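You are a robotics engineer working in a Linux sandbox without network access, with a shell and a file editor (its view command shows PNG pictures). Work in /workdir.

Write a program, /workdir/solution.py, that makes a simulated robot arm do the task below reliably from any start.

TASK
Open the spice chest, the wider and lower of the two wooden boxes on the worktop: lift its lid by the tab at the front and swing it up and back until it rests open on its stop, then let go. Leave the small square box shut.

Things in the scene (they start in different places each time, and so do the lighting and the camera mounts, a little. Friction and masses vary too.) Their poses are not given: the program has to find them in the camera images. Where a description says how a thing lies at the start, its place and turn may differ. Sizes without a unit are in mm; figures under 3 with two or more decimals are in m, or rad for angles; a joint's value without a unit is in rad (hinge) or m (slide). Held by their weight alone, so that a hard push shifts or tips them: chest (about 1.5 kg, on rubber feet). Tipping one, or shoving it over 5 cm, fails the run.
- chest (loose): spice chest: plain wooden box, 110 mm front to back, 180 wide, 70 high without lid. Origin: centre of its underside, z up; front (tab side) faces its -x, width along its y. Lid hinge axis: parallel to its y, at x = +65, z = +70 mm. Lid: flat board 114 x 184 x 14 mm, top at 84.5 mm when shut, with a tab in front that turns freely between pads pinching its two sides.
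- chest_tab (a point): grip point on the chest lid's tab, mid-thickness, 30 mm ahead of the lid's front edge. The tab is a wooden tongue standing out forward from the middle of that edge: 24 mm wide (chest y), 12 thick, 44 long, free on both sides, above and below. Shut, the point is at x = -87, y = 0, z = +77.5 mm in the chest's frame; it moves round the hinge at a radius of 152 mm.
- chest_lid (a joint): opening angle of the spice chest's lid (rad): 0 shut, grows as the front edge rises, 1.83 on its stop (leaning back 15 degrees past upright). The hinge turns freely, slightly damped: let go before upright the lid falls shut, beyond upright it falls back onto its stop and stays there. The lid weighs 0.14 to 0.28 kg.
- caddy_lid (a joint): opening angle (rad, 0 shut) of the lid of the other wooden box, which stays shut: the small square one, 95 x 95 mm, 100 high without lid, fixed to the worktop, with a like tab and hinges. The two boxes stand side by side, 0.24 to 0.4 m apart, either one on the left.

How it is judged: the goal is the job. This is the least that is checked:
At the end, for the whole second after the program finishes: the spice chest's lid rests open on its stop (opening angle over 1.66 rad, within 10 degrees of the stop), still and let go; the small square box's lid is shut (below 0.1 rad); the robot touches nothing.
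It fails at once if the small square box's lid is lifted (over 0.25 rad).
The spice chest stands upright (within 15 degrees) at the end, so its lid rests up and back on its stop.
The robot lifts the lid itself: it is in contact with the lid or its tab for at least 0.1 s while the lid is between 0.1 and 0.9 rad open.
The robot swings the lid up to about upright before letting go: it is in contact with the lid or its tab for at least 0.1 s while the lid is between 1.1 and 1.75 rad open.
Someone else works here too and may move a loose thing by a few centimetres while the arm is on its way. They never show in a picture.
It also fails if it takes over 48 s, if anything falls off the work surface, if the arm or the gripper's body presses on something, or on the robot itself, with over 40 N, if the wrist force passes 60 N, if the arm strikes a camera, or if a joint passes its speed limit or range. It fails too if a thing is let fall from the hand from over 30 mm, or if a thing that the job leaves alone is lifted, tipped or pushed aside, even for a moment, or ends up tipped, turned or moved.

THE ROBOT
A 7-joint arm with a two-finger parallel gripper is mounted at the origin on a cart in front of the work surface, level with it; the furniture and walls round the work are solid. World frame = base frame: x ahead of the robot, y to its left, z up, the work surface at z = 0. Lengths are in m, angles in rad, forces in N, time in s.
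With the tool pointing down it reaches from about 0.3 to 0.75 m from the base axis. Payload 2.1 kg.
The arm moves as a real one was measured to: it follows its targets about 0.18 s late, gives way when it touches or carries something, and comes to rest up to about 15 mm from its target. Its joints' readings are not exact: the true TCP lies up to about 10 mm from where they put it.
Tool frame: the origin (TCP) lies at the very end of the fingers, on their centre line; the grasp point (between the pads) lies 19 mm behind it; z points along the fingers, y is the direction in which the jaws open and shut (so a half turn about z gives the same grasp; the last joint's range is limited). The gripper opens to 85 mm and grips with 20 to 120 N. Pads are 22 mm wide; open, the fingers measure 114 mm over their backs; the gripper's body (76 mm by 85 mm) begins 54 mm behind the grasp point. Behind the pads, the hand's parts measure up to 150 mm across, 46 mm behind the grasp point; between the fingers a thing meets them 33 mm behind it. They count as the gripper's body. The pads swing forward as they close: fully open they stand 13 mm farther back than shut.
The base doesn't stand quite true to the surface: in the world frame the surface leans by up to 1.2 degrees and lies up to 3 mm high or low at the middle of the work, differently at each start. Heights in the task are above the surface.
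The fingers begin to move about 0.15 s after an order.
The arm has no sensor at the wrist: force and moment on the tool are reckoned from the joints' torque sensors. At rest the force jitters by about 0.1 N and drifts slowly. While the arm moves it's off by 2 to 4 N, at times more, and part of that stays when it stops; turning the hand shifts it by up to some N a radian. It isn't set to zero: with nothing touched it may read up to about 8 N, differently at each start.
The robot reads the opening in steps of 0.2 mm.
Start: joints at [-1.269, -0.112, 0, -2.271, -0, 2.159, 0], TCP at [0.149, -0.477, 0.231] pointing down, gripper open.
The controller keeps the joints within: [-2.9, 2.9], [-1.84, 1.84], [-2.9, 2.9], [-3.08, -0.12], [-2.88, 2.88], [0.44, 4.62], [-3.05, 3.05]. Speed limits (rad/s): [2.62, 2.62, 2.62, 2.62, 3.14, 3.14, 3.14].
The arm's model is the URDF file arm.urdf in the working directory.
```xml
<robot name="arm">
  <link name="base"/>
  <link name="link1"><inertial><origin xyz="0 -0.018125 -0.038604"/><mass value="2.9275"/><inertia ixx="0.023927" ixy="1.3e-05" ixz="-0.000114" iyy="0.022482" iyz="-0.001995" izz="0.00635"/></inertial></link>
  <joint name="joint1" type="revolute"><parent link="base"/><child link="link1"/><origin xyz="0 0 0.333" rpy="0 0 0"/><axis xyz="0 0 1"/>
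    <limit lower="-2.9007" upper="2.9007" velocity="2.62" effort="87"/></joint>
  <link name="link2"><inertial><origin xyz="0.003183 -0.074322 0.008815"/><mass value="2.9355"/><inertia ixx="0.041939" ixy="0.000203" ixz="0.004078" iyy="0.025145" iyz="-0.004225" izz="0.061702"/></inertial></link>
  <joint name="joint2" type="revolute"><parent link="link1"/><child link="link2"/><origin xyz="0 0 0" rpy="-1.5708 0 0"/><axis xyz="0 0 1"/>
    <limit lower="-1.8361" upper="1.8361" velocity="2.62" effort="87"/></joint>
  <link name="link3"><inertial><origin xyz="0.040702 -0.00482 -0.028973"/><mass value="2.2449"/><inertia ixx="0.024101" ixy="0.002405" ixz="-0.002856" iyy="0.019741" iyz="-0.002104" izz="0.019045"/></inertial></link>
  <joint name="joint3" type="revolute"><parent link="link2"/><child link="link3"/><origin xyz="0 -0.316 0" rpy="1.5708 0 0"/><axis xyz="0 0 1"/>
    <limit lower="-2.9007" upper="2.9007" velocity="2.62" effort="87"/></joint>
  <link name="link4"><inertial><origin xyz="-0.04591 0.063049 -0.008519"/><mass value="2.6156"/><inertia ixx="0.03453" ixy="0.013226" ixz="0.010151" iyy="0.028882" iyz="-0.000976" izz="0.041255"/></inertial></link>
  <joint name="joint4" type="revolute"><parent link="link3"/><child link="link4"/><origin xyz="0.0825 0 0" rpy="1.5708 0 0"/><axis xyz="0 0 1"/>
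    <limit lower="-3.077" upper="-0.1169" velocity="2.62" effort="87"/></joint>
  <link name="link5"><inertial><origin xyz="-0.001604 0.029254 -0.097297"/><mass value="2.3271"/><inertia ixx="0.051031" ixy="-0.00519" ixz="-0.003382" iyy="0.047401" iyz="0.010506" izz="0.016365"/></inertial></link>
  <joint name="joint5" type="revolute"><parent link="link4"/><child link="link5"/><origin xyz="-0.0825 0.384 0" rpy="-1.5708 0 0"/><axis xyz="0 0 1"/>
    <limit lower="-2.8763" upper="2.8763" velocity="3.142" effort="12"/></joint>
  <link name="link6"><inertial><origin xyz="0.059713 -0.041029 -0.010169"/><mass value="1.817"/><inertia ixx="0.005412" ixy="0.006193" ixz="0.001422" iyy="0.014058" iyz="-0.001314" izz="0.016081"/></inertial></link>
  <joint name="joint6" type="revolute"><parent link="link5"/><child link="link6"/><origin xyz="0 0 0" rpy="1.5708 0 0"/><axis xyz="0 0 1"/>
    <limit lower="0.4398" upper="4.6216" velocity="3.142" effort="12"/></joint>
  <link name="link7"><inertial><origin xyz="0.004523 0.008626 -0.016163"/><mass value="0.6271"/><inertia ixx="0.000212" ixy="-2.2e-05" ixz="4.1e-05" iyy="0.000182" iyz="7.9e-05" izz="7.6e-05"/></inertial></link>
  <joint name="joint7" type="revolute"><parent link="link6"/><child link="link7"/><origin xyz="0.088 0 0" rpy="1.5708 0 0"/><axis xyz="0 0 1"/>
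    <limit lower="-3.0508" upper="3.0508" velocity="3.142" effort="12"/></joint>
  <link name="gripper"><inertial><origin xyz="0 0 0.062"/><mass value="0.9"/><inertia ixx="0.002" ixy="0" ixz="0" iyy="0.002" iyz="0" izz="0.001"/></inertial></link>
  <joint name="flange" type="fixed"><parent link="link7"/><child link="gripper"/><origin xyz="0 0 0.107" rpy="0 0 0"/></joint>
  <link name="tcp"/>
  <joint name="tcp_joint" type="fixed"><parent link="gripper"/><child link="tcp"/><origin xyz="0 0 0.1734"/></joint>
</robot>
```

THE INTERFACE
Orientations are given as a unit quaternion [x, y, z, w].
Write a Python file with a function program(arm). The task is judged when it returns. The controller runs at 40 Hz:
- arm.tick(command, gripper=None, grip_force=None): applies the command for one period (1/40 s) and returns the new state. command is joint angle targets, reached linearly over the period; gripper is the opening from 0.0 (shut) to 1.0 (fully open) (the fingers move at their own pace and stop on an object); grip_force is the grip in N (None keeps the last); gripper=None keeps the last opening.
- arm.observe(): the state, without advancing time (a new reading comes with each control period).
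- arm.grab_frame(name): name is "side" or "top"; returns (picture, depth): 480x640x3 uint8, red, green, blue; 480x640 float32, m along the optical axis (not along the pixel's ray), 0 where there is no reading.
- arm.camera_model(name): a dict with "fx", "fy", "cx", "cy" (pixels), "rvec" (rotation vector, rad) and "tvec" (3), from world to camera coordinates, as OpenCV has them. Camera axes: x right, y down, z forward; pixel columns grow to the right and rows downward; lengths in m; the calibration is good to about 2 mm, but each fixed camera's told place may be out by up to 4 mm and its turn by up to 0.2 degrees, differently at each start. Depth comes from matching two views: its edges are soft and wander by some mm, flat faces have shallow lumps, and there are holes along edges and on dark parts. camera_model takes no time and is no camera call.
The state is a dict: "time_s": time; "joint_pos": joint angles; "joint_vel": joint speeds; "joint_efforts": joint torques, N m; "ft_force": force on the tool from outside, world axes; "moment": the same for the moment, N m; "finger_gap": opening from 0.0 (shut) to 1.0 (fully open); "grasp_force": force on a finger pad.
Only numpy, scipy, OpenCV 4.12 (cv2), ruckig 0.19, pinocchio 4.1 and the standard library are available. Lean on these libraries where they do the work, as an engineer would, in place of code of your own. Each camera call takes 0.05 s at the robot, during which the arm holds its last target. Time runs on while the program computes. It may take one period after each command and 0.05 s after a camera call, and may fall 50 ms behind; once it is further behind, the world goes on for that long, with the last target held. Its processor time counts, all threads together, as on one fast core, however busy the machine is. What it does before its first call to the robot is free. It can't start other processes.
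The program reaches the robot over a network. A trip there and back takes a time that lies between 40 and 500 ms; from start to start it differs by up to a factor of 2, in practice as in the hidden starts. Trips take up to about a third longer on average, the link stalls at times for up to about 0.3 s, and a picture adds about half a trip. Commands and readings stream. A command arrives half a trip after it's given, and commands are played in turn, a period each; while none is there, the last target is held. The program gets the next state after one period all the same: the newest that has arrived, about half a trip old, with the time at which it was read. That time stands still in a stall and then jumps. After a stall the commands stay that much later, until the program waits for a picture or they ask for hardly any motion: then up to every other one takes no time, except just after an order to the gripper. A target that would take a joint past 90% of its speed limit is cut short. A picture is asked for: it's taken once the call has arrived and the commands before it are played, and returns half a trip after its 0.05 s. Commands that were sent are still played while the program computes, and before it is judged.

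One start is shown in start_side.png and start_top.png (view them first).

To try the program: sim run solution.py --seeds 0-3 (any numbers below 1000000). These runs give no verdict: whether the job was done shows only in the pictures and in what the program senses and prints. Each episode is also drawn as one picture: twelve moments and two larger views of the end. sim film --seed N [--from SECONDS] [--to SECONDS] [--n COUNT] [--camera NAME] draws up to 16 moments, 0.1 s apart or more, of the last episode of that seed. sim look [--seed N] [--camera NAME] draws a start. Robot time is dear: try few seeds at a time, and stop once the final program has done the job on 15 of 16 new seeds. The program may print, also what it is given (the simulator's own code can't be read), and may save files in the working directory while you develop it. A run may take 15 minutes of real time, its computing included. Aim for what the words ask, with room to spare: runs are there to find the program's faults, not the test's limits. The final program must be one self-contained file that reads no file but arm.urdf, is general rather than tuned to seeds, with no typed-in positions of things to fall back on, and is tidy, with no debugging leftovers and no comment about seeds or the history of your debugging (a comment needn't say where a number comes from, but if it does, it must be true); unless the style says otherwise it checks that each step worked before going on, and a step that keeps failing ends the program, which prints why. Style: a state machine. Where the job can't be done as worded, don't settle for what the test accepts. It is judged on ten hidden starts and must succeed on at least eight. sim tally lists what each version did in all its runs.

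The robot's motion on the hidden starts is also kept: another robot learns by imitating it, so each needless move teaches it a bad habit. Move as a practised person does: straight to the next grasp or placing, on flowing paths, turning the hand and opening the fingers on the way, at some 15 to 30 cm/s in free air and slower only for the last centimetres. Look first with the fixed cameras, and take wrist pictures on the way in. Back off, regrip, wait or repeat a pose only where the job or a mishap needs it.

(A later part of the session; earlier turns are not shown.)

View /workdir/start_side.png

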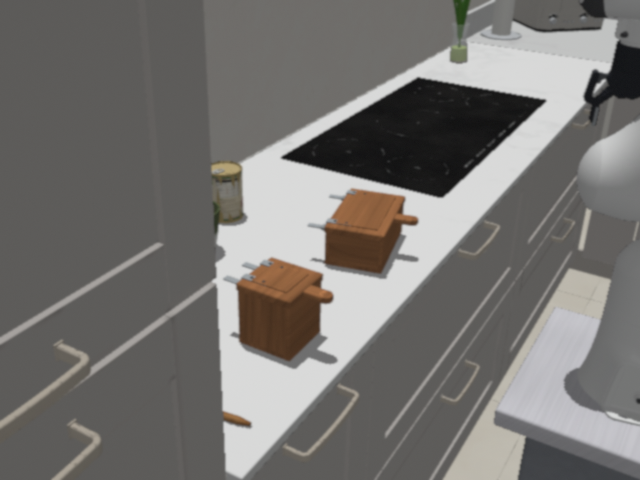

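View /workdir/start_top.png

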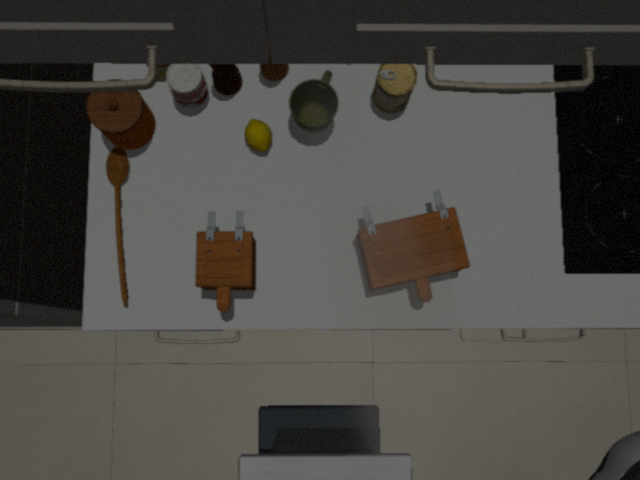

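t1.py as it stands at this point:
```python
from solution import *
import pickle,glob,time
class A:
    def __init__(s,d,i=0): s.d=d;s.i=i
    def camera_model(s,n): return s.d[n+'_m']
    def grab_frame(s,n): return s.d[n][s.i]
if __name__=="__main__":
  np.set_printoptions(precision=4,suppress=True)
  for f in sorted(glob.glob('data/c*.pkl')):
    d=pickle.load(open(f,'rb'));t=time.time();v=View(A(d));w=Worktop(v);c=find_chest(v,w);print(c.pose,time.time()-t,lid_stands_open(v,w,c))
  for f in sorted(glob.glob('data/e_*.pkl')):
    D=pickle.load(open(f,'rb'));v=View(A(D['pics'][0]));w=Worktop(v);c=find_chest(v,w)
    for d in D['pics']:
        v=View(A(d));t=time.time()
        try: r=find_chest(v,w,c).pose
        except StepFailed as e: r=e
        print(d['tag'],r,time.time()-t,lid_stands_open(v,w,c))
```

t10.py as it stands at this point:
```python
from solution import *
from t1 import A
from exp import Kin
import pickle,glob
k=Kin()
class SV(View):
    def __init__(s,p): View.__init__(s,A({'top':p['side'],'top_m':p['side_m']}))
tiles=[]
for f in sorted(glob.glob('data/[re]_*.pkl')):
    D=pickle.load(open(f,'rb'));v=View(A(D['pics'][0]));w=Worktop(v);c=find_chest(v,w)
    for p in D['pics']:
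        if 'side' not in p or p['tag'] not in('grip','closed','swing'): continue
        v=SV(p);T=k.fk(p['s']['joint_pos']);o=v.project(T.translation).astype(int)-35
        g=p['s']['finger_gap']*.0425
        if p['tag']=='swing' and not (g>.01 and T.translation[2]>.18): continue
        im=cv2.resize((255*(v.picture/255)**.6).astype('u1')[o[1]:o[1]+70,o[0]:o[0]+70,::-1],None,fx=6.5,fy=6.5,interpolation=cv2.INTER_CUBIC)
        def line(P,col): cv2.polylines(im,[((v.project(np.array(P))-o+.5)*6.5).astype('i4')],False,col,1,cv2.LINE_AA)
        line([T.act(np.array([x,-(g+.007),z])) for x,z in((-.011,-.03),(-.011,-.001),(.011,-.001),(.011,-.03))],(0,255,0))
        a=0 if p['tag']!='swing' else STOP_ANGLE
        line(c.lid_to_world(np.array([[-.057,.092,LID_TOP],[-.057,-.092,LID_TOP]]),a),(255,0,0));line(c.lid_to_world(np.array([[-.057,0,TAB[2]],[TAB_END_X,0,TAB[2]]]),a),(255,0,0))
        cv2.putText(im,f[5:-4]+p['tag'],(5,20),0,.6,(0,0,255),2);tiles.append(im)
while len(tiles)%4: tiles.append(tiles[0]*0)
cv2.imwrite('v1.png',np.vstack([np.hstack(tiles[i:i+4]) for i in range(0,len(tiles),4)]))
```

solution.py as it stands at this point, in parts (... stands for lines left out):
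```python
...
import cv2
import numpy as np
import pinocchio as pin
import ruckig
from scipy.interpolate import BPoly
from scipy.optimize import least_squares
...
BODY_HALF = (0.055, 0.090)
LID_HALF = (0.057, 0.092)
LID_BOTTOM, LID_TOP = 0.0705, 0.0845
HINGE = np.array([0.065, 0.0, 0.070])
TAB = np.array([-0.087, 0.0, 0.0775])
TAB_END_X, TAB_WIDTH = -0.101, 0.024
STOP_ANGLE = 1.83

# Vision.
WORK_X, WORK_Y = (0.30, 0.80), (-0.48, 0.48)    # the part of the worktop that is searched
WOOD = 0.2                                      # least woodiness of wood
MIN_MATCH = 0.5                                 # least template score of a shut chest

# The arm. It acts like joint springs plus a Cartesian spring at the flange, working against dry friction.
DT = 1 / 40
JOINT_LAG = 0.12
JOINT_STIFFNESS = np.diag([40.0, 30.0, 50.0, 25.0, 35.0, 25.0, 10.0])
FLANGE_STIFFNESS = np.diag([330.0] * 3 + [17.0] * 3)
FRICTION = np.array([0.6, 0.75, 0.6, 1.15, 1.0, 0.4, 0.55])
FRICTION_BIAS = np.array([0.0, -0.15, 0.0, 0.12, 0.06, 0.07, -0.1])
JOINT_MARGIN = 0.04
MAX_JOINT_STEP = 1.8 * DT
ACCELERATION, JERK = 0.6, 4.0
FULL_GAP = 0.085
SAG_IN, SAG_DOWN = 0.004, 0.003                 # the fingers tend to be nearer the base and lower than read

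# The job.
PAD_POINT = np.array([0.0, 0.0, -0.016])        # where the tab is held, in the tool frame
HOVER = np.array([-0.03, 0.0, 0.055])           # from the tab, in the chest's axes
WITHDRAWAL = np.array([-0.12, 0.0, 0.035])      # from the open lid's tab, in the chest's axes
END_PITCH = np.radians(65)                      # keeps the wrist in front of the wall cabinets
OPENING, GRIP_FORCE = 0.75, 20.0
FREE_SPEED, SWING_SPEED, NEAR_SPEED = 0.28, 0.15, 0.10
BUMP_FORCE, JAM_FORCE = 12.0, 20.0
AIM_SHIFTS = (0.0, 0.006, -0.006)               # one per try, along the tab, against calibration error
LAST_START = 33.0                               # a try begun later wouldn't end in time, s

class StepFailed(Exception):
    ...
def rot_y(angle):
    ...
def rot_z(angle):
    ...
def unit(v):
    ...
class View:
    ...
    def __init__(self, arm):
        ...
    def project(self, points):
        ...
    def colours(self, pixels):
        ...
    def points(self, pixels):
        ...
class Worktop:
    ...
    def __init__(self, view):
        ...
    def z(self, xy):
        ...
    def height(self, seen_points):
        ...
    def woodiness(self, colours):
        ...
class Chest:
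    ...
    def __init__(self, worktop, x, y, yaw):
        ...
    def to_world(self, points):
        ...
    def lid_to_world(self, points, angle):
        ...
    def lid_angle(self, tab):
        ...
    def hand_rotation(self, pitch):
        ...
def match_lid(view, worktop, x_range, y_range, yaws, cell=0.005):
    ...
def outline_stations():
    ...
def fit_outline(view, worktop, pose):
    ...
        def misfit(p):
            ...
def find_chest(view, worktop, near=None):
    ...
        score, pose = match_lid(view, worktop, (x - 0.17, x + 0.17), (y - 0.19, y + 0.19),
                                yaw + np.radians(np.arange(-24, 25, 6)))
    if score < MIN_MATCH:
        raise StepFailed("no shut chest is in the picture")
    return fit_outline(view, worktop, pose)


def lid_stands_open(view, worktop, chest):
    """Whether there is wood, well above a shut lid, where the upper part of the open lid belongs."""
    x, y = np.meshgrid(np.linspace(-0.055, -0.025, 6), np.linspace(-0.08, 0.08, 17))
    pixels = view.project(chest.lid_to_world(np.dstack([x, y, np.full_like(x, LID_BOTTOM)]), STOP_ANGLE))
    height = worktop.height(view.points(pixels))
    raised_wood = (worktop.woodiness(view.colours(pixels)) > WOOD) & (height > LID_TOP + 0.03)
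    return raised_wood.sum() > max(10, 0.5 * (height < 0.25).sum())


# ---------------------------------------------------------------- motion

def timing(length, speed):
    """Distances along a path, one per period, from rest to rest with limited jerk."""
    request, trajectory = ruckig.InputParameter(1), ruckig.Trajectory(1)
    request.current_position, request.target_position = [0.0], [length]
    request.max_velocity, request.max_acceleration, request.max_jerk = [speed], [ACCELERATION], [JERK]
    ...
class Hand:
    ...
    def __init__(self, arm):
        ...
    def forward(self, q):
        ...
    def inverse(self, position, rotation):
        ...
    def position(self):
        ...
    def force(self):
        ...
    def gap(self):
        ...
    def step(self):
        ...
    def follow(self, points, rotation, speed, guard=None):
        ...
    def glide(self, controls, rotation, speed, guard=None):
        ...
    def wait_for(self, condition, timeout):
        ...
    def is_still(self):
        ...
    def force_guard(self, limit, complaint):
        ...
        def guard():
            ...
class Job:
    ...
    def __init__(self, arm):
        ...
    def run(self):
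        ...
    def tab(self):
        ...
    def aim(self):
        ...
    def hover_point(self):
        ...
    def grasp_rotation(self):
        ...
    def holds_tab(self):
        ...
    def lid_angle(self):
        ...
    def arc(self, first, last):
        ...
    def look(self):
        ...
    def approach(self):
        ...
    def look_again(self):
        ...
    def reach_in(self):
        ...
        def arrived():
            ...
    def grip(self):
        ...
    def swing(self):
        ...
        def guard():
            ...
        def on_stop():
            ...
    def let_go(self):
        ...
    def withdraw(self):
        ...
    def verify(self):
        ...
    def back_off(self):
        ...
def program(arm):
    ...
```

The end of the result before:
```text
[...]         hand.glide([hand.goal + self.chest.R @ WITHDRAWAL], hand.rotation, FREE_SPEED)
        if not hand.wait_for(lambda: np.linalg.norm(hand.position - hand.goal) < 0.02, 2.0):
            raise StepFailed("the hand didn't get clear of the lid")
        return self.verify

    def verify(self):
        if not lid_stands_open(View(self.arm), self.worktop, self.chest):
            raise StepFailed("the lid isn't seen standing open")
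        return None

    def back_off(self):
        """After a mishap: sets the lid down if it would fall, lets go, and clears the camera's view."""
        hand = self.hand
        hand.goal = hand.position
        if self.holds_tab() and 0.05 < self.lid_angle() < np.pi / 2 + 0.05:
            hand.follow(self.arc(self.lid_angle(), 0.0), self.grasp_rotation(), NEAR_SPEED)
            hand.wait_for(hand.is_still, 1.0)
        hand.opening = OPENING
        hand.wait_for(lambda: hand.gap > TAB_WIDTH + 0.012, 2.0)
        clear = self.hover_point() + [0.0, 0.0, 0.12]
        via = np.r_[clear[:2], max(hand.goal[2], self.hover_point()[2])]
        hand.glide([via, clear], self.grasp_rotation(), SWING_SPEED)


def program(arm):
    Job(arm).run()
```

```bash
cd /workdir; sed -i 's/keeps the wrist in front of the wall cabinets/keeps the wrist clear of the wall cabinets/' solution.py; sim run solution.py --seeds 1000-1007
```

```text
seed 1000: ran (9.71 s)
  peaks (forces smoothed over 0.04 s; joint_speed as a share of its limit): {'wrist_N': 8.48, 'joint_speed': 0.27}
  printed:
    The chest's lid rests open on its stop.
seed 1001: ran (11.75 s)
  peaks (forces smoothed over 0.04 s; joint_speed as a share of its limit): {'wrist_N': 6.89, 'joint_speed': 0.26}
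  printed:
    The chest's lid rests open on its stop.
seed 1002: ran (10.27 s)
  peaks (forces smoothed over 0.04 s; joint_speed as a share of its limit): {'wrist_N': 6.18, 'joint_speed': 0.26}
  printed:
    The chest's lid rests open on its stop.
seed 1003: ran (11.14 s)
  peaks (forces smoothed over 0.04 s; joint_speed as a share of its limit): {'wrist_N': 8.91, 'joint_speed': 0.25}
  printed:
    The chest's lid rests open on its stop.
seed 1004: ran (10.72 s)
  peaks (forces smoothed over 0.04 s; joint_speed as a share of its limit): {'wrist_N': 4.23, 'joint_speed': 0.28}
  printed:
    The chest's lid rests open on its stop.
seed 1005: ran (11.14 s)
  peaks (forces smoothed over 0.04 s; joint_speed as a share of its limit): {'wrist_N': 4.07, 'joint_speed': 0.25}
  printed:
    The chest's lid rests open on its stop.
seed 1006: ran (10.2 s)
  peaks (forces smoothed over 0.04 s; joint_speed as a share of its limit): {'wrist_N': 6.92, 'joint_speed': 0.27}
  printed:
    The chest's lid rests open on its stop.
seed 1007: ran (10.17 s)
  peaks (forces smoothed over 0.04 s; joint_speed as a share of its limit): {'wrist_N': 6.51, 'joint_speed': 0.26}
  printed:
    The chest's lid rests open on its stop.
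seed 1000 drawn, picture: /workdir/pics/film_38_1000.png
seed 1001 drawn, picture: /workdir/pics/film_38_1001.png
seed 1002 drawn, picture: /workdir/pics/film_38_1002.png
seed 1003 drawn, picture: /workdir/pics/film_38_1003.png
seed 1004 drawn, picture: /workdir/pics/film_38_1004.png
seed 1005 drawn, picture: /workdir/pics/film_38_1005.png
seed 1006 drawn, picture: /workdir/pics/film_38_1006.png
seed 1007 drawn, picture: /workdir/pics/film_38_1007.png
8 run
```

```bash
cd /workdir; sim run solution.py --seeds 1008-1015 | grep -v drawn; python - <<'E'
import cv2,glob,numpy as np
T=[]
for s in range(1000,1016):
    im=cv2.imread(glob.glob('pics/film_*_%d.png'%s)[0]); t=cv2.resize(im[675:],None,fx=.56,fy=.56,interpolation=cv2.INTER_AREA); cv2.putText(t,str(s),(60,20),0,.7,(0,255,255),2); T.append(t)
T+= [T[0]*0]*2
cv2.imwrite('v1.png',np.vstack([np.hstack(T[i:i+3]) for i in range(0,18,3)]))
E
sim tally | tail -8
```

View /workdir/v1.png

```text
seed 1008: ran (10.89 s)
  peaks (forces smoothed over 0.04 s; joint_speed as a share of its limit): {'wrist_N': 4.54, 'joint_speed': 0.24}
  printed:
    The chest's lid rests open on its stop.
seed 1009: ran (11.67 s)
  peaks (forces smoothed over 0.04 s; joint_speed as a share of its limit): {'wrist_N': 3.91, 'joint_speed': 0.25}
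  printed:
    The chest's lid rests open on its stop.
seed 1010: ran (12.78 s)
  peaks (forces smoothed over 0.04 s; joint_speed as a share of its limit): {'wrist_N': 4.03, 'joint_speed': 0.25}
  printed:
    verify failed: the lid isn't seen standing open
    look failed: no shut chest is in the picture
    look failed: no shut chest is in the picture
    Giving up after 3 tries: no shut chest is in the picture.
seed 1011: ran (10.41 s)
  peaks (forces smoothed over 0.04 s; joint_speed as a share of its limit): {'wrist_N': 7.97, 'joint_speed': 0.26}
  printed:
    The chest's lid rests open on its stop.
seed 1012: ran (11.09 s)
  peaks (forces smoothed over 0.04 s; joint_speed as a share of its limit): {'wrist_N': 4.38, 'joint_speed': 0.26}
  printed:
    The chest's lid rests open on its stop.
seed 1013: ran (11.64 s)
  peaks (forces smoothed over 0.04 s; joint_speed as a share of its limit): {'wrist_N': 4.49, 'joint_speed': 0.27}
  printed:
    The chest's lid rests open on its stop.
seed 1014: ran (10.37 s)
  peaks (forces smoothed over 0.04 s; joint_speed as a share of its limit): {'wrist_N': 4.62, 'joint_speed': 0.3}
  printed:
    The chest's lid rests open on its stop.
seed 1015: ran (10.02 s)
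  peaks (forces smoothed over 0.04 s; joint_speed as a share of its limit): {'wrist_N': 8.93, 'joint_speed': 0.26}
  printed:
    The chest's lid rests open on its stop.
8 run
version 5, f_move.py: 1 runs, on seeds 10; peak wrist force 4 N, highest fall 0 mm, largest shift of a thing to be left alone 0 mm
version 6, f_in.py: 1 runs, on seeds 11; peak wrist force 4 N, highest fall 0 mm, largest shift of a thing to be left alone 0 mm
version 7, f_out.py: 1 runs, on seeds 12; peak wrist force 8 N, highest fall 0 mm, largest shift of a thing to be left alone 0 mm
version 8, f_miss.py: 1 runs, on seeds 13; peak wrist force 8 N, highest fall 0 mm, largest shift of a thing to be left alone 0 mm
version 9, f_jam.py: 1 runs, on seeds 14; peak wrist force 6 N, highest fall 0 mm, largest shift of a thing to be left alone 0 mm
version 10, dbg.py: 6 runs, on seeds 14-19; peak wrist force 11 N, highest fall 0 mm, largest shift of a thing to be left alone 0 mm
version 11, dbg.py: 2 runs, on seeds 18-19; peak wrist force 11 N, highest fall 0 mm, largest shift of a thing to be left alone 0 mm
version 12, solution.py as it stands: 16 runs, on seeds 1000-1015; peak wrist force 9 N, highest fall 0 mm, largest shift of a thing to be left alone 0 mm
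```

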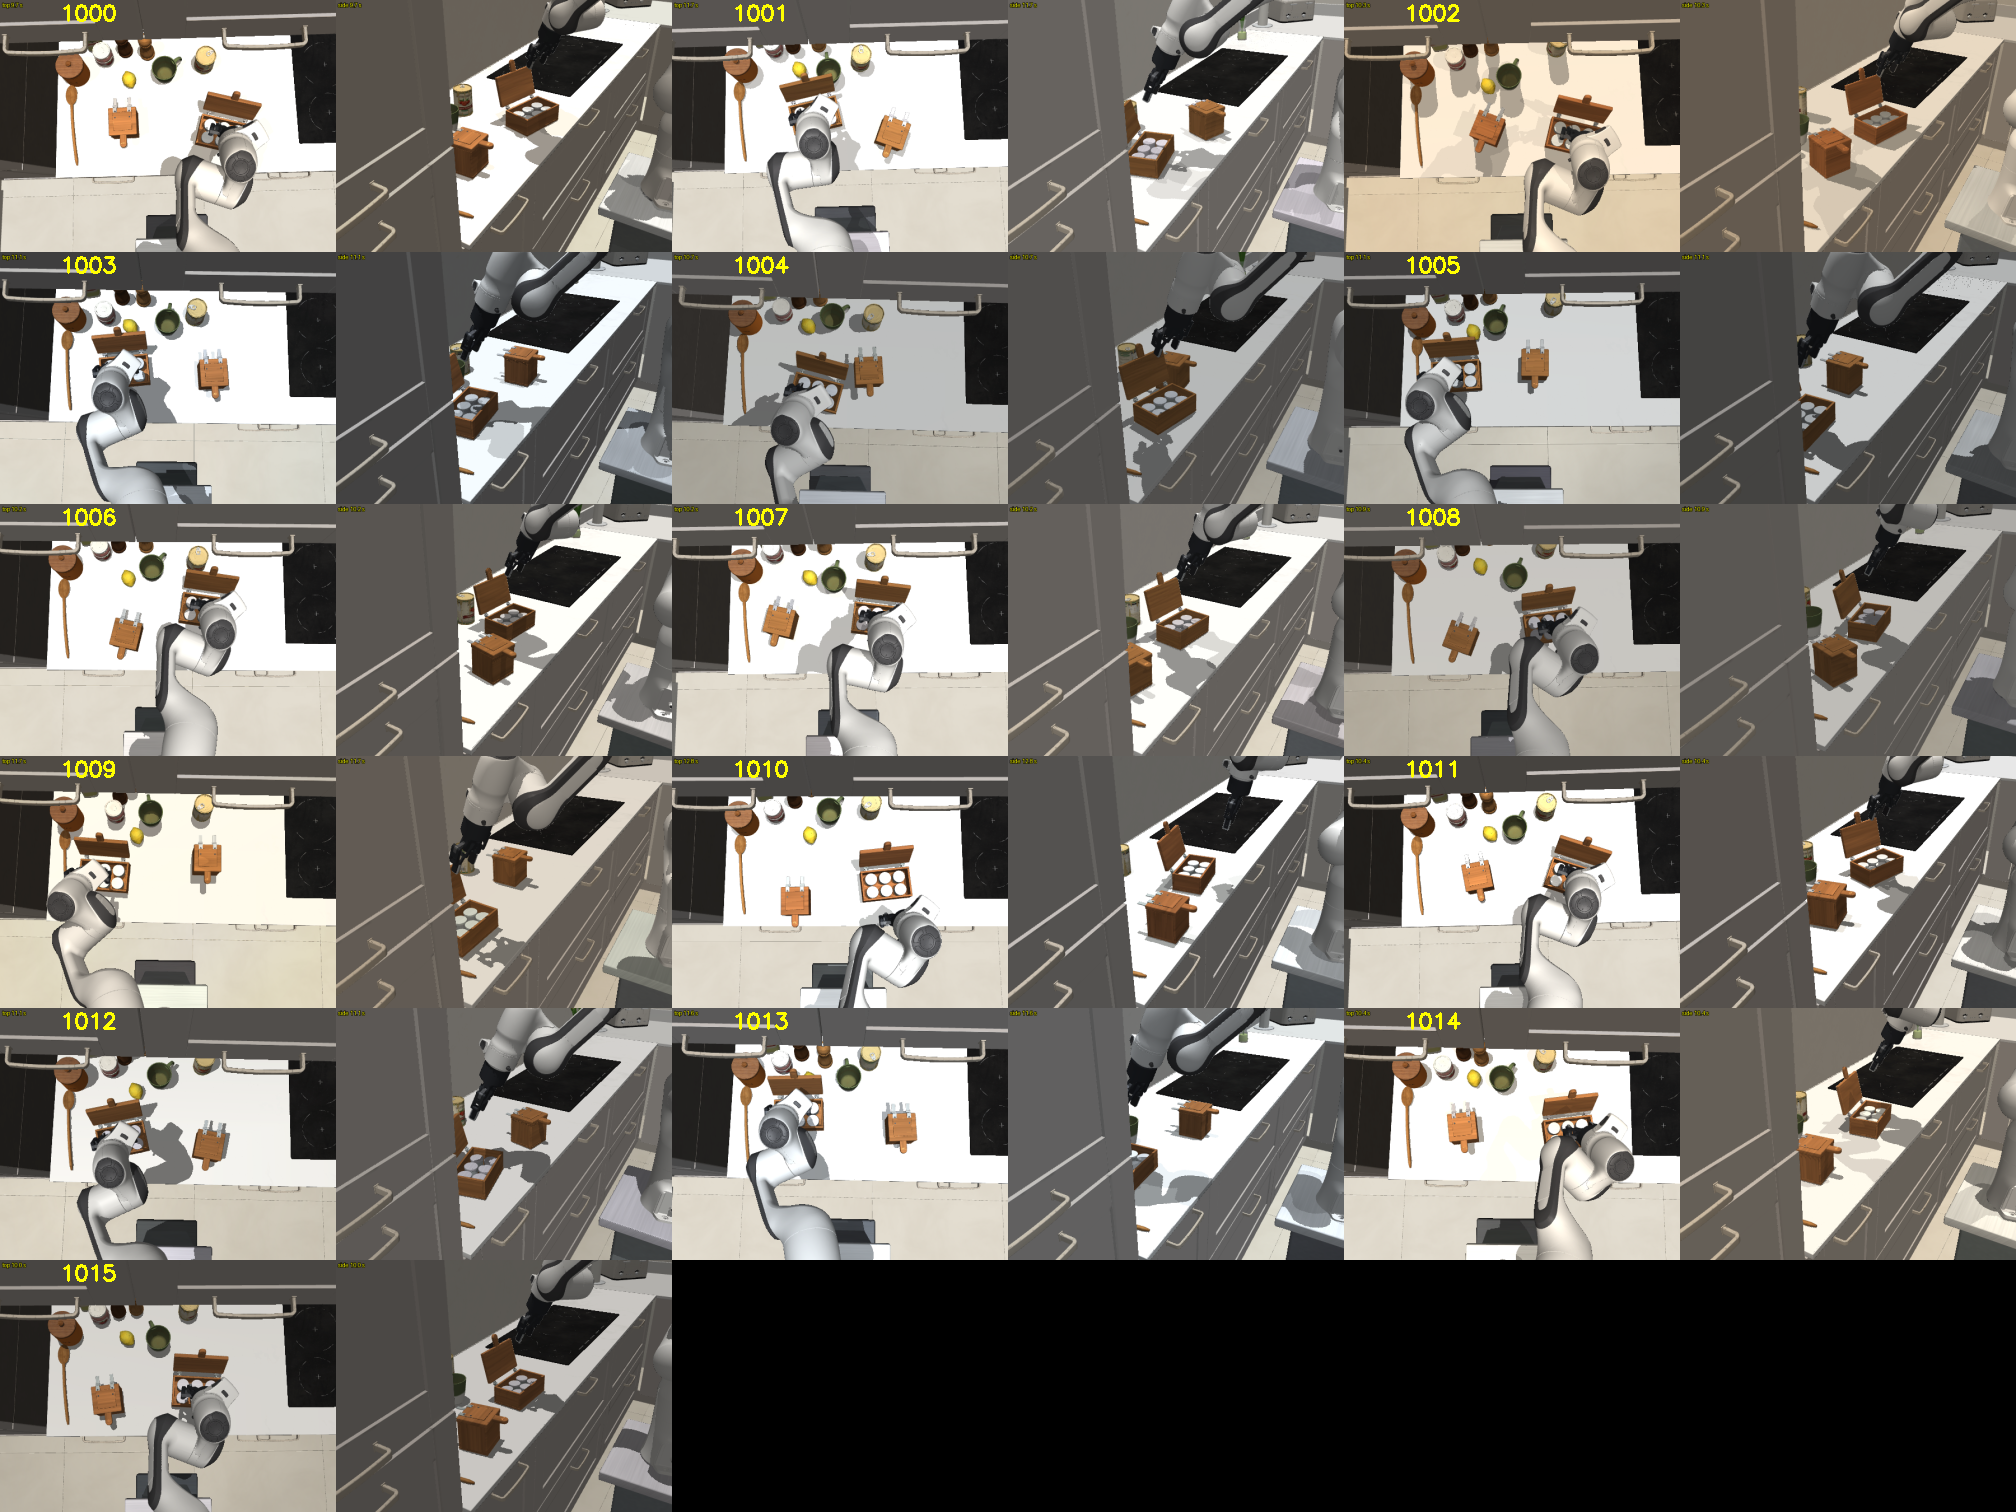

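```bash
cd /workdir; cat solution.py wrap.py > dbg.py; mv data/r_* old; sim run dbg.py --seeds 1010 | grep -i "fail\|swing\|look_a"; cat > t13.py <<'E'
from solution import *
from t1 import A
import pickle,glob
np.set_printoptions(precision=2,suppress=True,linewidth=200)
f=glob.glob('data/r_*')[0];P=pickle.load(open(f,'rb'))['pics'];v=View(A(P[0]));w=Worktop(v);c=find_chest(v,w);v=View(A(P[2]))
x, y = np.meshgrid(np.linspace(-0.055, -0.025, 6), np.linspace(-0.08, 0.08, 5))
px=v.project(c.lid_to_world(np.dstack([x, y, np.full_like(x, LID_BOTTOM)]), STOP_ANGLE))
print(w.white,v.colours(px)[2]);print(w.woodiness(v.colours(px)));print(w.height(v.points(px)))
o=v.project(c.origin).astype(int)-[100,110];s=np.s_[o[1]:o[1]+200,o[0]:o[0]+200]
h=w.height(v.points(np.dstack(np.meshgrid(np.arange(640),np.arange(480)))))
H=cv2.applyColorMap(np.nan_to_num(h/.25*255).clip(0,255).astype('u1'),cv2.COLORMAP_TURBO);H[np.isnan(h)]=0
cv2.imwrite('v1.png',cv2.resize(np.hstack([v.picture.astype('u1')[s][...,::-1],H[s]]),None,fx=3,fy=3))
E
python t13.py
```

View /workdir/v1.png

```text
    look_again t=2.38 err [-11.2 -12.8  18.1] dF [0. 0. 0.] max 0.0 gap 63.7 pose [ 530.6 -158.3    6.5]
    swing      t=7.02 err [-1.4 -2.8  4.2] dF [-2.3 -4.1  2.5] max 7.4 gap 23.3 angle 1.812
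    verify failed: the lid isn't seen standing open
    look failed: no shut chest is in the picture
    look failed: no shut chest is in the picture
[115.74 115.82 115.  ] [[61.16 45.17 36.57]
 [56.23 41.87 36.25]
 [56.3  41.   33.94]
 [56.69 40.39 33.61]
 [55.25 37.7  32.49]
 [57.44 43.45 34.63]]
[[0.26 0.18 0.2  0.17 0.2  0.19]
 [0.24 0.2  0.2  0.19 0.21 0.23]
 [0.21 0.18 0.21 0.21 0.21 0.21]
 [0.22 0.19 0.2  0.2  0.19 0.19]
 [0.2  0.17 0.16 0.16 0.16 0.18]]
[[0.17 0.17 0.17 0.16 0.16 0.15]
 [0.18 0.18 0.18 0.17 0.16 0.15]
 [0.18 0.17 0.16 0.16 0.15 0.15]
 [0.18 0.18 0.17 0.17 0.17 0.16]
 [0.16 0.16 0.16 0.16 0.15 0.15]]
```

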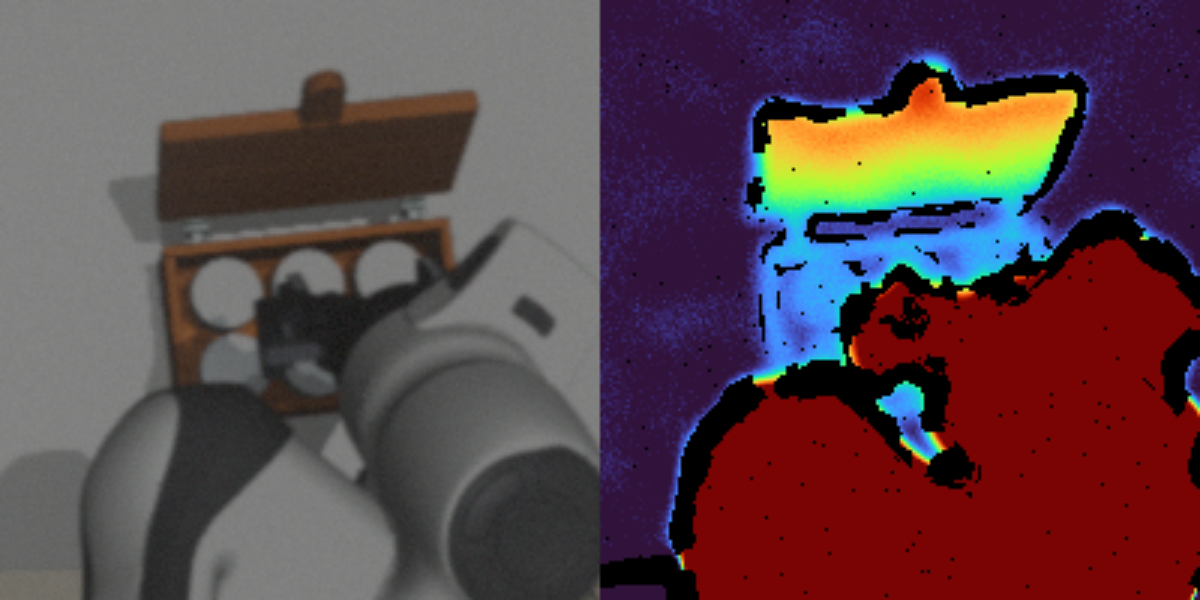

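```bash
cd /workdir; python - <<'E'
s=open('solution.py').read()
s=s.replace("WOOD = 0.2  ","WOOD = 0.1  ")
s=s.replace(s[s.index("def lid_stands_open"):s.index("# ---------------------------------------------------------------- motion")],'''def lid_stands_open(view, worktop, chest):
    """Whether a surface is seen where the upper part of the lid belongs when it's on its stop."""
    x, y = np.meshgrid(np.linspace(-0.055, -0.015, 9), np.linspace(-0.08, 0.08, 17))
    expected = chest.lid_to_world(np.dstack([x, y, np.full_like(x, LID_BOTTOM)]), STOP_ANGLE)
    above = view.points(view.project(expected))[..., 2] - worktop.depth_error - expected[..., 2]
    on_lid, beyond_lid = np.abs(above) < 0.03, above <= -0.03
    return on_lid.sum() > max(10, beyond_lid.sum())


''')
open('solution.py','w').write(s)
E
cat > t14.py <<'E'
from solution import *
from t1 import A
import pickle,glob
rng=np.random.default_rng(0)
fs=glob.glob('data/[re]_*')+glob.glob('old/r_*');print(len(fs))
for name,fn in dict(plain=lambda p:p,haze=lambda p:p*.7+.3*np.median(p),dark=lambda p:p*.4+rng.normal(0,2.5,p.shape)).items():
    bad=0;n=0;dev=[];sc=[];ws=[]
    for f in fs:
        P=[p for p in pickle.load(open(f,'rb'))['pics'] if 'top' in p]
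        def V(p): v=View(A(p)); v.picture=fn(v.picture).astype('f4'); return v
        v0=View(A(P[0]));ref=find_chest(v0,Worktop(v0))
        v=V(P[0]);w=Worktop(v);c=find_chest(v,w);dev.append(np.linalg.norm(c.to_world(TAB)-ref.to_world(TAB)))
        ws.append(np.median(w.woodiness(v.colours(v.project(c.to_world(np.array([[[x,0,LID_TOP] for x in np.linspace(-.04,.04,9)]])))))))
        sc.append(match_lid(v,w,WORK_X,WORK_Y,np.radians(np.arange(-80,81,8)))[0])
        c2=find_chest(V(P[1]),w,c);dev.append(np.linalg.norm(c2.to_world(TAB)-ref.to_world(TAB)))
        for p,truth in((P[0],False),(P[1],False),(P[-1],True)):
            n+=1; bad+=lid_stands_open(V(p),w,c)!=truth
    print(name,'wrong',bad,'of',n,'max dev mm %.1f'%(max(dev)*1e3),'min score %.2f min wood %.2f'%(min(sc),min(ws)))
E
python t14.py
```

```text
21
plain wrong 0 of 63 max dev mm 0.7 min score 1.43 min wood 0.39
haze wrong 0 of 63 max dev mm 0.8 min score 1.43 min wood 0.23
dark wrong 0 of 63 max dev mm 0.6 min score 1.43 min wood 0.35
```

```bash
cd /workdir; sim run solution.py --seeds 1010 | grep -v drawn; sim run solution.py --seeds 2000-2015 | grep -v "drawn\|printed" | sed 's/(forces.*limit)//'; python - <<'E'
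import cv2,glob,numpy as np
T=[]
for s in range(2000,2016):
    im=cv2.imread(glob.glob('pics/film_*_%d.png'%s)[0]); t=cv2.resize(im[675:],None,fx=.56,fy=.56,interpolation=cv2.INTER_AREA); cv2.putText(t,str(s),(60,20),0,.7,(0,255,255),2); T.append(t)
T+= [T[0]*0]*2
cv2.imwrite('v1.png',np.vstack([np.hstack(T[i:i+3]) for i in range(0,18,3)]))
E
sim tally | tail -3
```

View /workdir/v1.png

```text
seed 1010: ran (10.04 s)
  peaks (forces smoothed over 0.04 s; joint_speed as a share of its limit): {'wrist_N': 4.01, 'joint_speed': 0.25}
  printed:
    The chest's lid rests open on its stop.
1 run
seed 2000: ran (10.36 s)
  peaks : {'wrist_N': 4.26, 'joint_speed': 0.25}
    The chest's lid rests open on its stop.
seed 2001: ran (10.69 s)
  peaks : {'wrist_N': 5.04, 'joint_speed': 0.27}
    The chest's lid rests open on its stop.
seed 2002: ran (10.37 s)
  peaks : {'wrist_N': 7.01, 'joint_speed': 0.26}
    The chest's lid rests open on its stop.
seed 2003: ran (10.7 s)
  peaks : {'wrist_N': 4.36, 'joint_speed': 0.25}
    The chest's lid rests open on its stop.
seed 2004: ran (10.7 s)
  peaks : {'wrist_N': 4.24, 'joint_speed': 0.25}
    The chest's lid rests open on its stop.
seed 2005: ran (11.65 s)
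  peaks : {'wrist_N': 7.01, 'joint_speed': 0.28}
    The chest's lid rests open on its stop.
seed 2006: ran (11.94 s)
  peaks : {'wrist_N': 4.49, 'joint_speed': 0.25}
    The chest's lid rests open on its stop.
seed 2007: ran (10.21 s)
  peaks : {'wrist_N': 6.18, 'joint_speed': 0.25}
    The chest's lid rests open on its stop.
seed 2008: ran (10.7 s)
  peaks : {'wrist_N': 5.57, 'joint_speed': 0.27}
    The chest's lid rests open on its stop.
seed 2009: ran (12.26 s)
  peaks : {'wrist_N': 9.86, 'joint_speed': 0.25}
    The chest's lid rests open on its stop.
seed 2010: ran (11.87 s)
  peaks : {'wrist_N': 8.65, 'joint_speed': 0.25}
    The chest's lid rests open on its stop.
seed 2011: ran (10.48 s)
  peaks : {'wrist_N': 6.62, 'joint_speed': 0.27}
    The chest's lid rests open on its stop.
seed 2012: ran (11.82 s)
  peaks : {'wrist_N': 3.37, 'joint_speed': 0.24}
    The chest's lid rests open on its stop.
seed 2013: ran (10.39 s)
  peaks : {'wrist_N': 7.31, 'joint_speed': 0.24}
    The chest's lid rests open on its stop.
seed 2014: ran (11.75 s)
  peaks : {'wrist_N': 4.2, 'joint_speed': 0.25}
    The chest's lid rests open on its stop.
seed 2015: ran (10.15 s)
  peaks : {'wrist_N': 5.14, 'joint_speed': 0.26}
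    The chest's lid rests open on its stop.
16 run
version 12, solution.py: 16 runs, on seeds 1000-1015; peak wrist force 9 N, highest fall 0 mm, largest shift of a thing to be left alone 0 mm
version 13, dbg.py: 1 runs, on seeds 1010; peak wrist force 4 N, highest fall 0 mm, largest shift of a thing to be left alone 0 mm
version 14, solution.py as it stands: 17 runs, on seeds 1010,2000-2015; peak wrist force 10 N, highest fall 0 mm, largest shift of a thing to be left alone 0 mm
```

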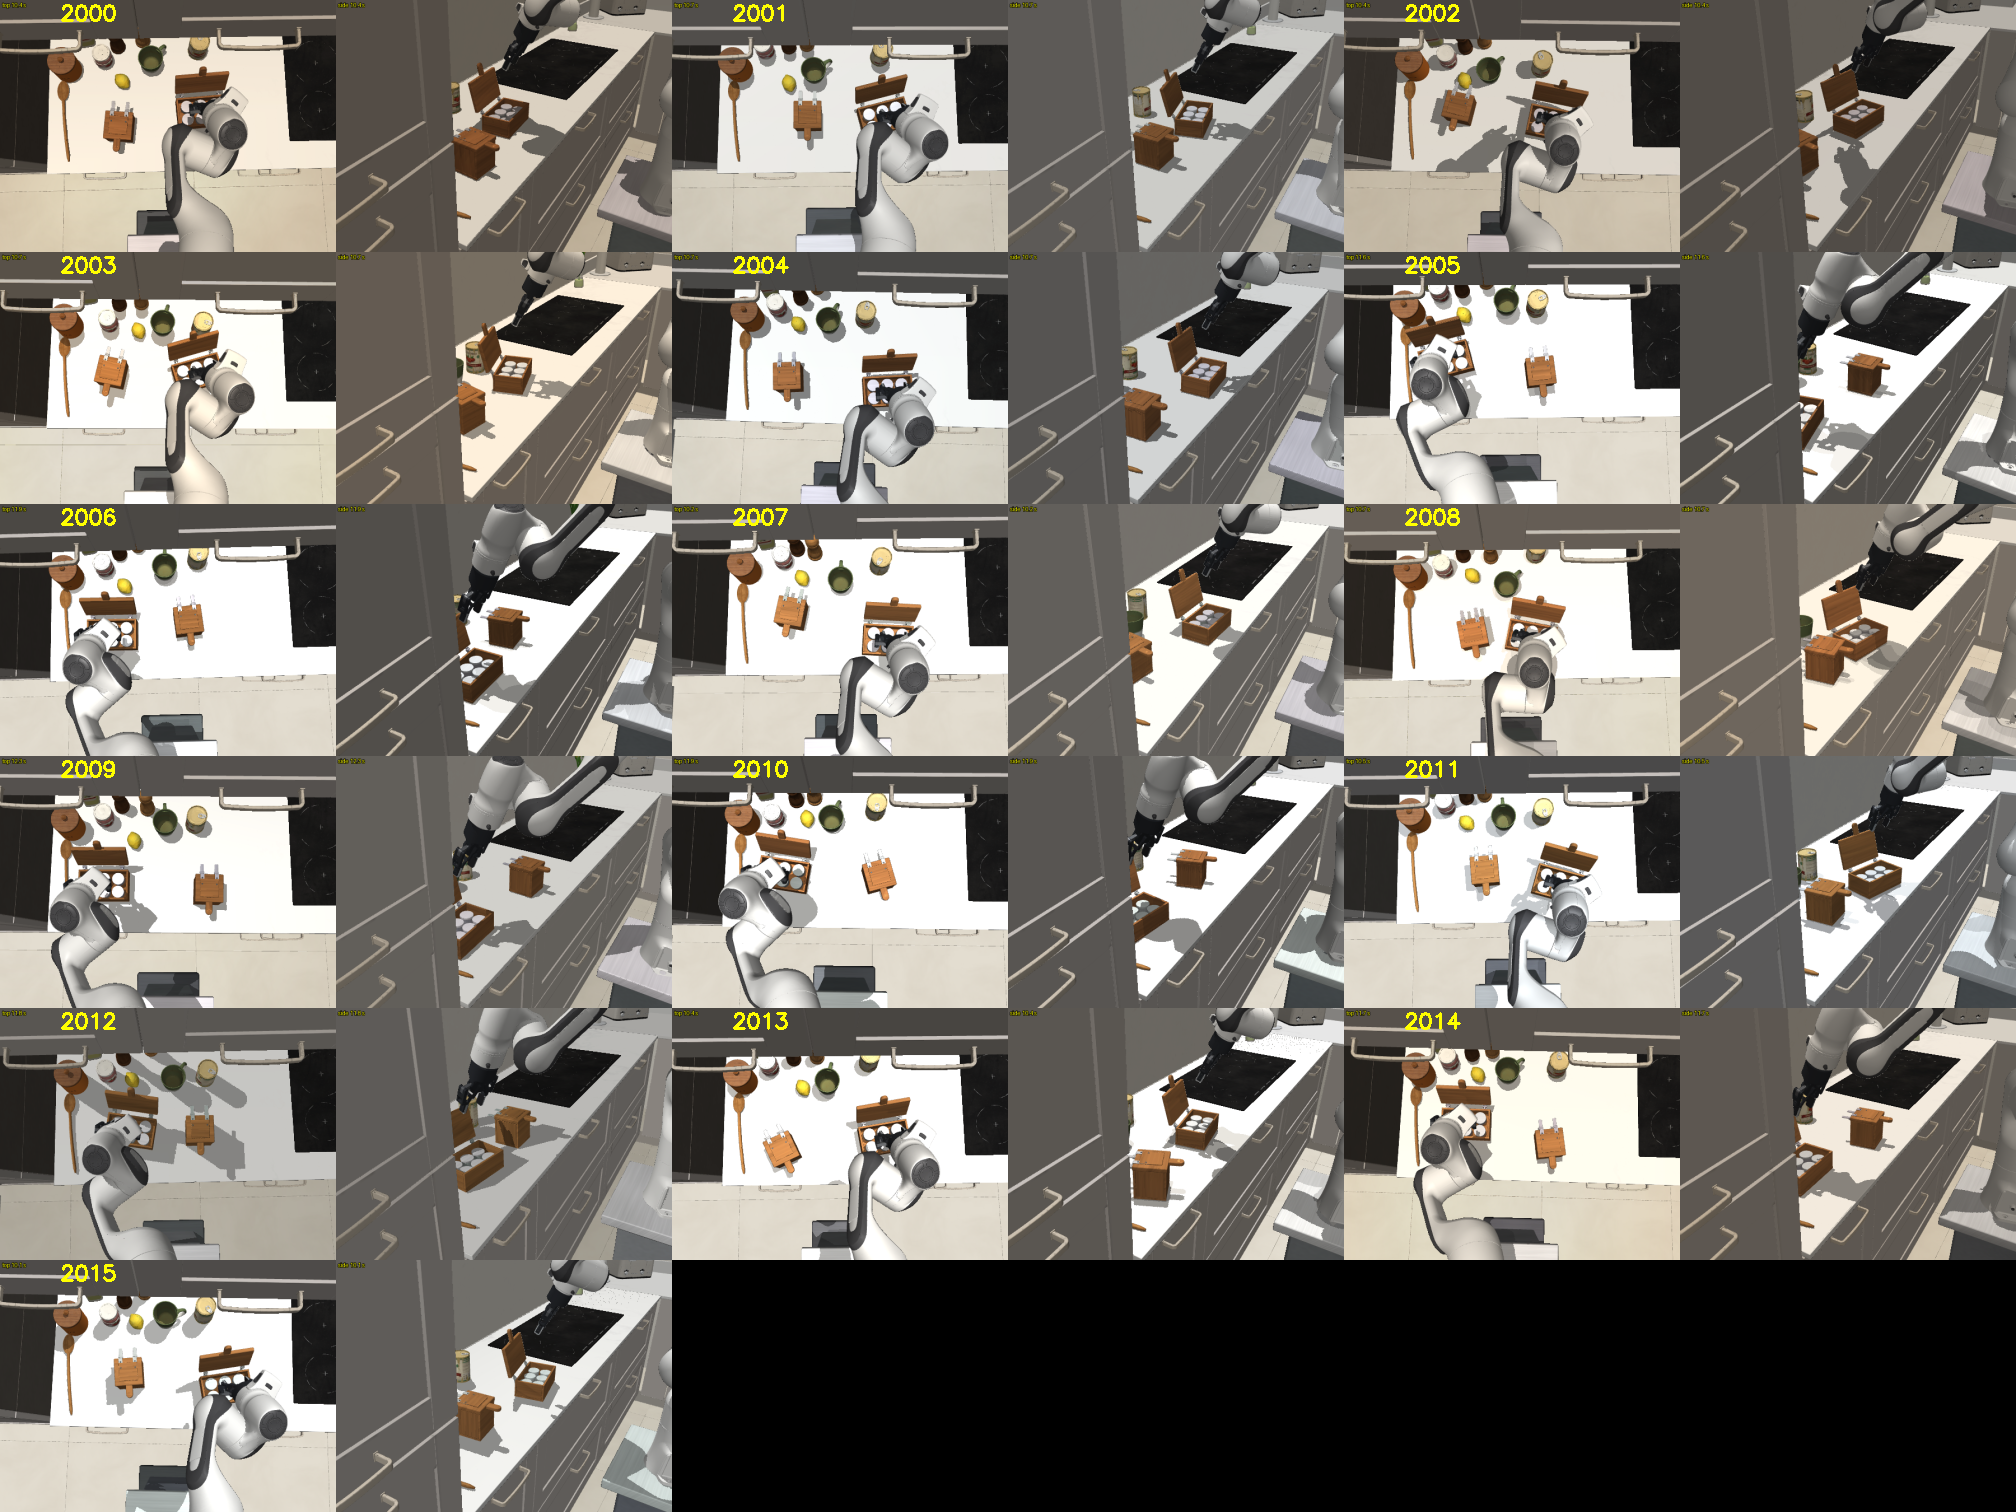

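```bash
cd /workdir; rm -rf cap.py viz*.py percep.py exp*.py wrap.py dbg.py f_*.py t[0-9]*.py v1.png v2.png data old __pycache__; ls; sed -n 1,55p solution.py; grep -n -i "seed\|debug" solution.py
```

```text
arm.urdf
pics
solution.py
start_side.png
start_top.png
"""Opens the spice chest: pinches the lid's tab, swings the lid round its hinge onto its stop, lets go.

The chest is found in the top camera, and again from just above the tab, as it may have been moved.
The job is the state machine in class Job.
"""
import cv2
import numpy as np
import pinocchio as pin
import ruckig
from scipy.interpolate import BPoly
from scipy.optimize import least_squares

cv2.setNumThreads(1)

# The chest, in its own frame, lid shut.
BODY_HALF = (0.055, 0.090)
LID_HALF = (0.057, 0.092)
LID_BOTTOM, LID_TOP = 0.0705, 0.0845
HINGE = np.array([0.065, 0.0, 0.070])
TAB = np.array([-0.087, 0.0, 0.0775])
TAB_END_X, TAB_WIDTH = -0.101, 0.024
STOP_ANGLE = 1.83

# Vision.
WORK_X, WORK_Y = (0.30, 0.80), (-0.48, 0.48)    # the part of the worktop that is searched
WOOD = 0.1                                      # least woodiness of wood
MIN_MATCH = 0.5                                 # least template score of a shut chest

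# The arm. It acts like joint springs plus a Cartesian spring at the flange, working against dry friction.
DT = 1 / 40
JOINT_LAG = 0.12
JOINT_STIFFNESS = np.diag([40.0, 30.0, 50.0, 25.0, 35.0, 25.0, 10.0])
FLANGE_STIFFNESS = np.diag([330.0] * 3 + [17.0] * 3)
FRICTION = np.array([0.6, 0.75, 0.6, 1.15, 1.0, 0.4, 0.55])
FRICTION_BIAS = np.array([0.0, -0.15, 0.0, 0.12, 0.06, 0.07, -0.1])
JOINT_MARGIN = 0.04
MAX_JOINT_STEP = 1.8 * DT
ACCELERATION, JERK = 0.6, 4.0
FULL_GAP = 0.085
SAG_IN, SAG_DOWN = 0.004, 0.003                 # the fingers tend to be nearer the base and lower than read

# The job.
PAD_POINT = np.array([0.0, 0.0, -0.016])        # where the tab is held, in the tool frame
HOVER = np.array([-0.03, 0.0, 0.055])           # from the tab, in the chest's axes
WITHDRAWAL = np.array([-0.12, 0.0, 0.035])      # from the open lid's tab, in the chest's axes
END_PITCH = np.radians(65)                      # keeps the wrist clear of the wall cabinets
OPENING, GRIP_FORCE = 0.75, 20.0
FREE_SPEED, SWING_SPEED, NEAR_SPEED = 0.28, 0.15, 0.10
BUMP_FORCE, JAM_FORCE = 12.0, 20.0
AIM_SHIFTS = (0.0, 0.006, -0.006)               # one per try, along the tab, against calibration error
LAST_START = 33.0                               # a try begun later wouldn't end in time, s


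class StepFailed(Exception):
    """A step didn't work; the message says why."""
```

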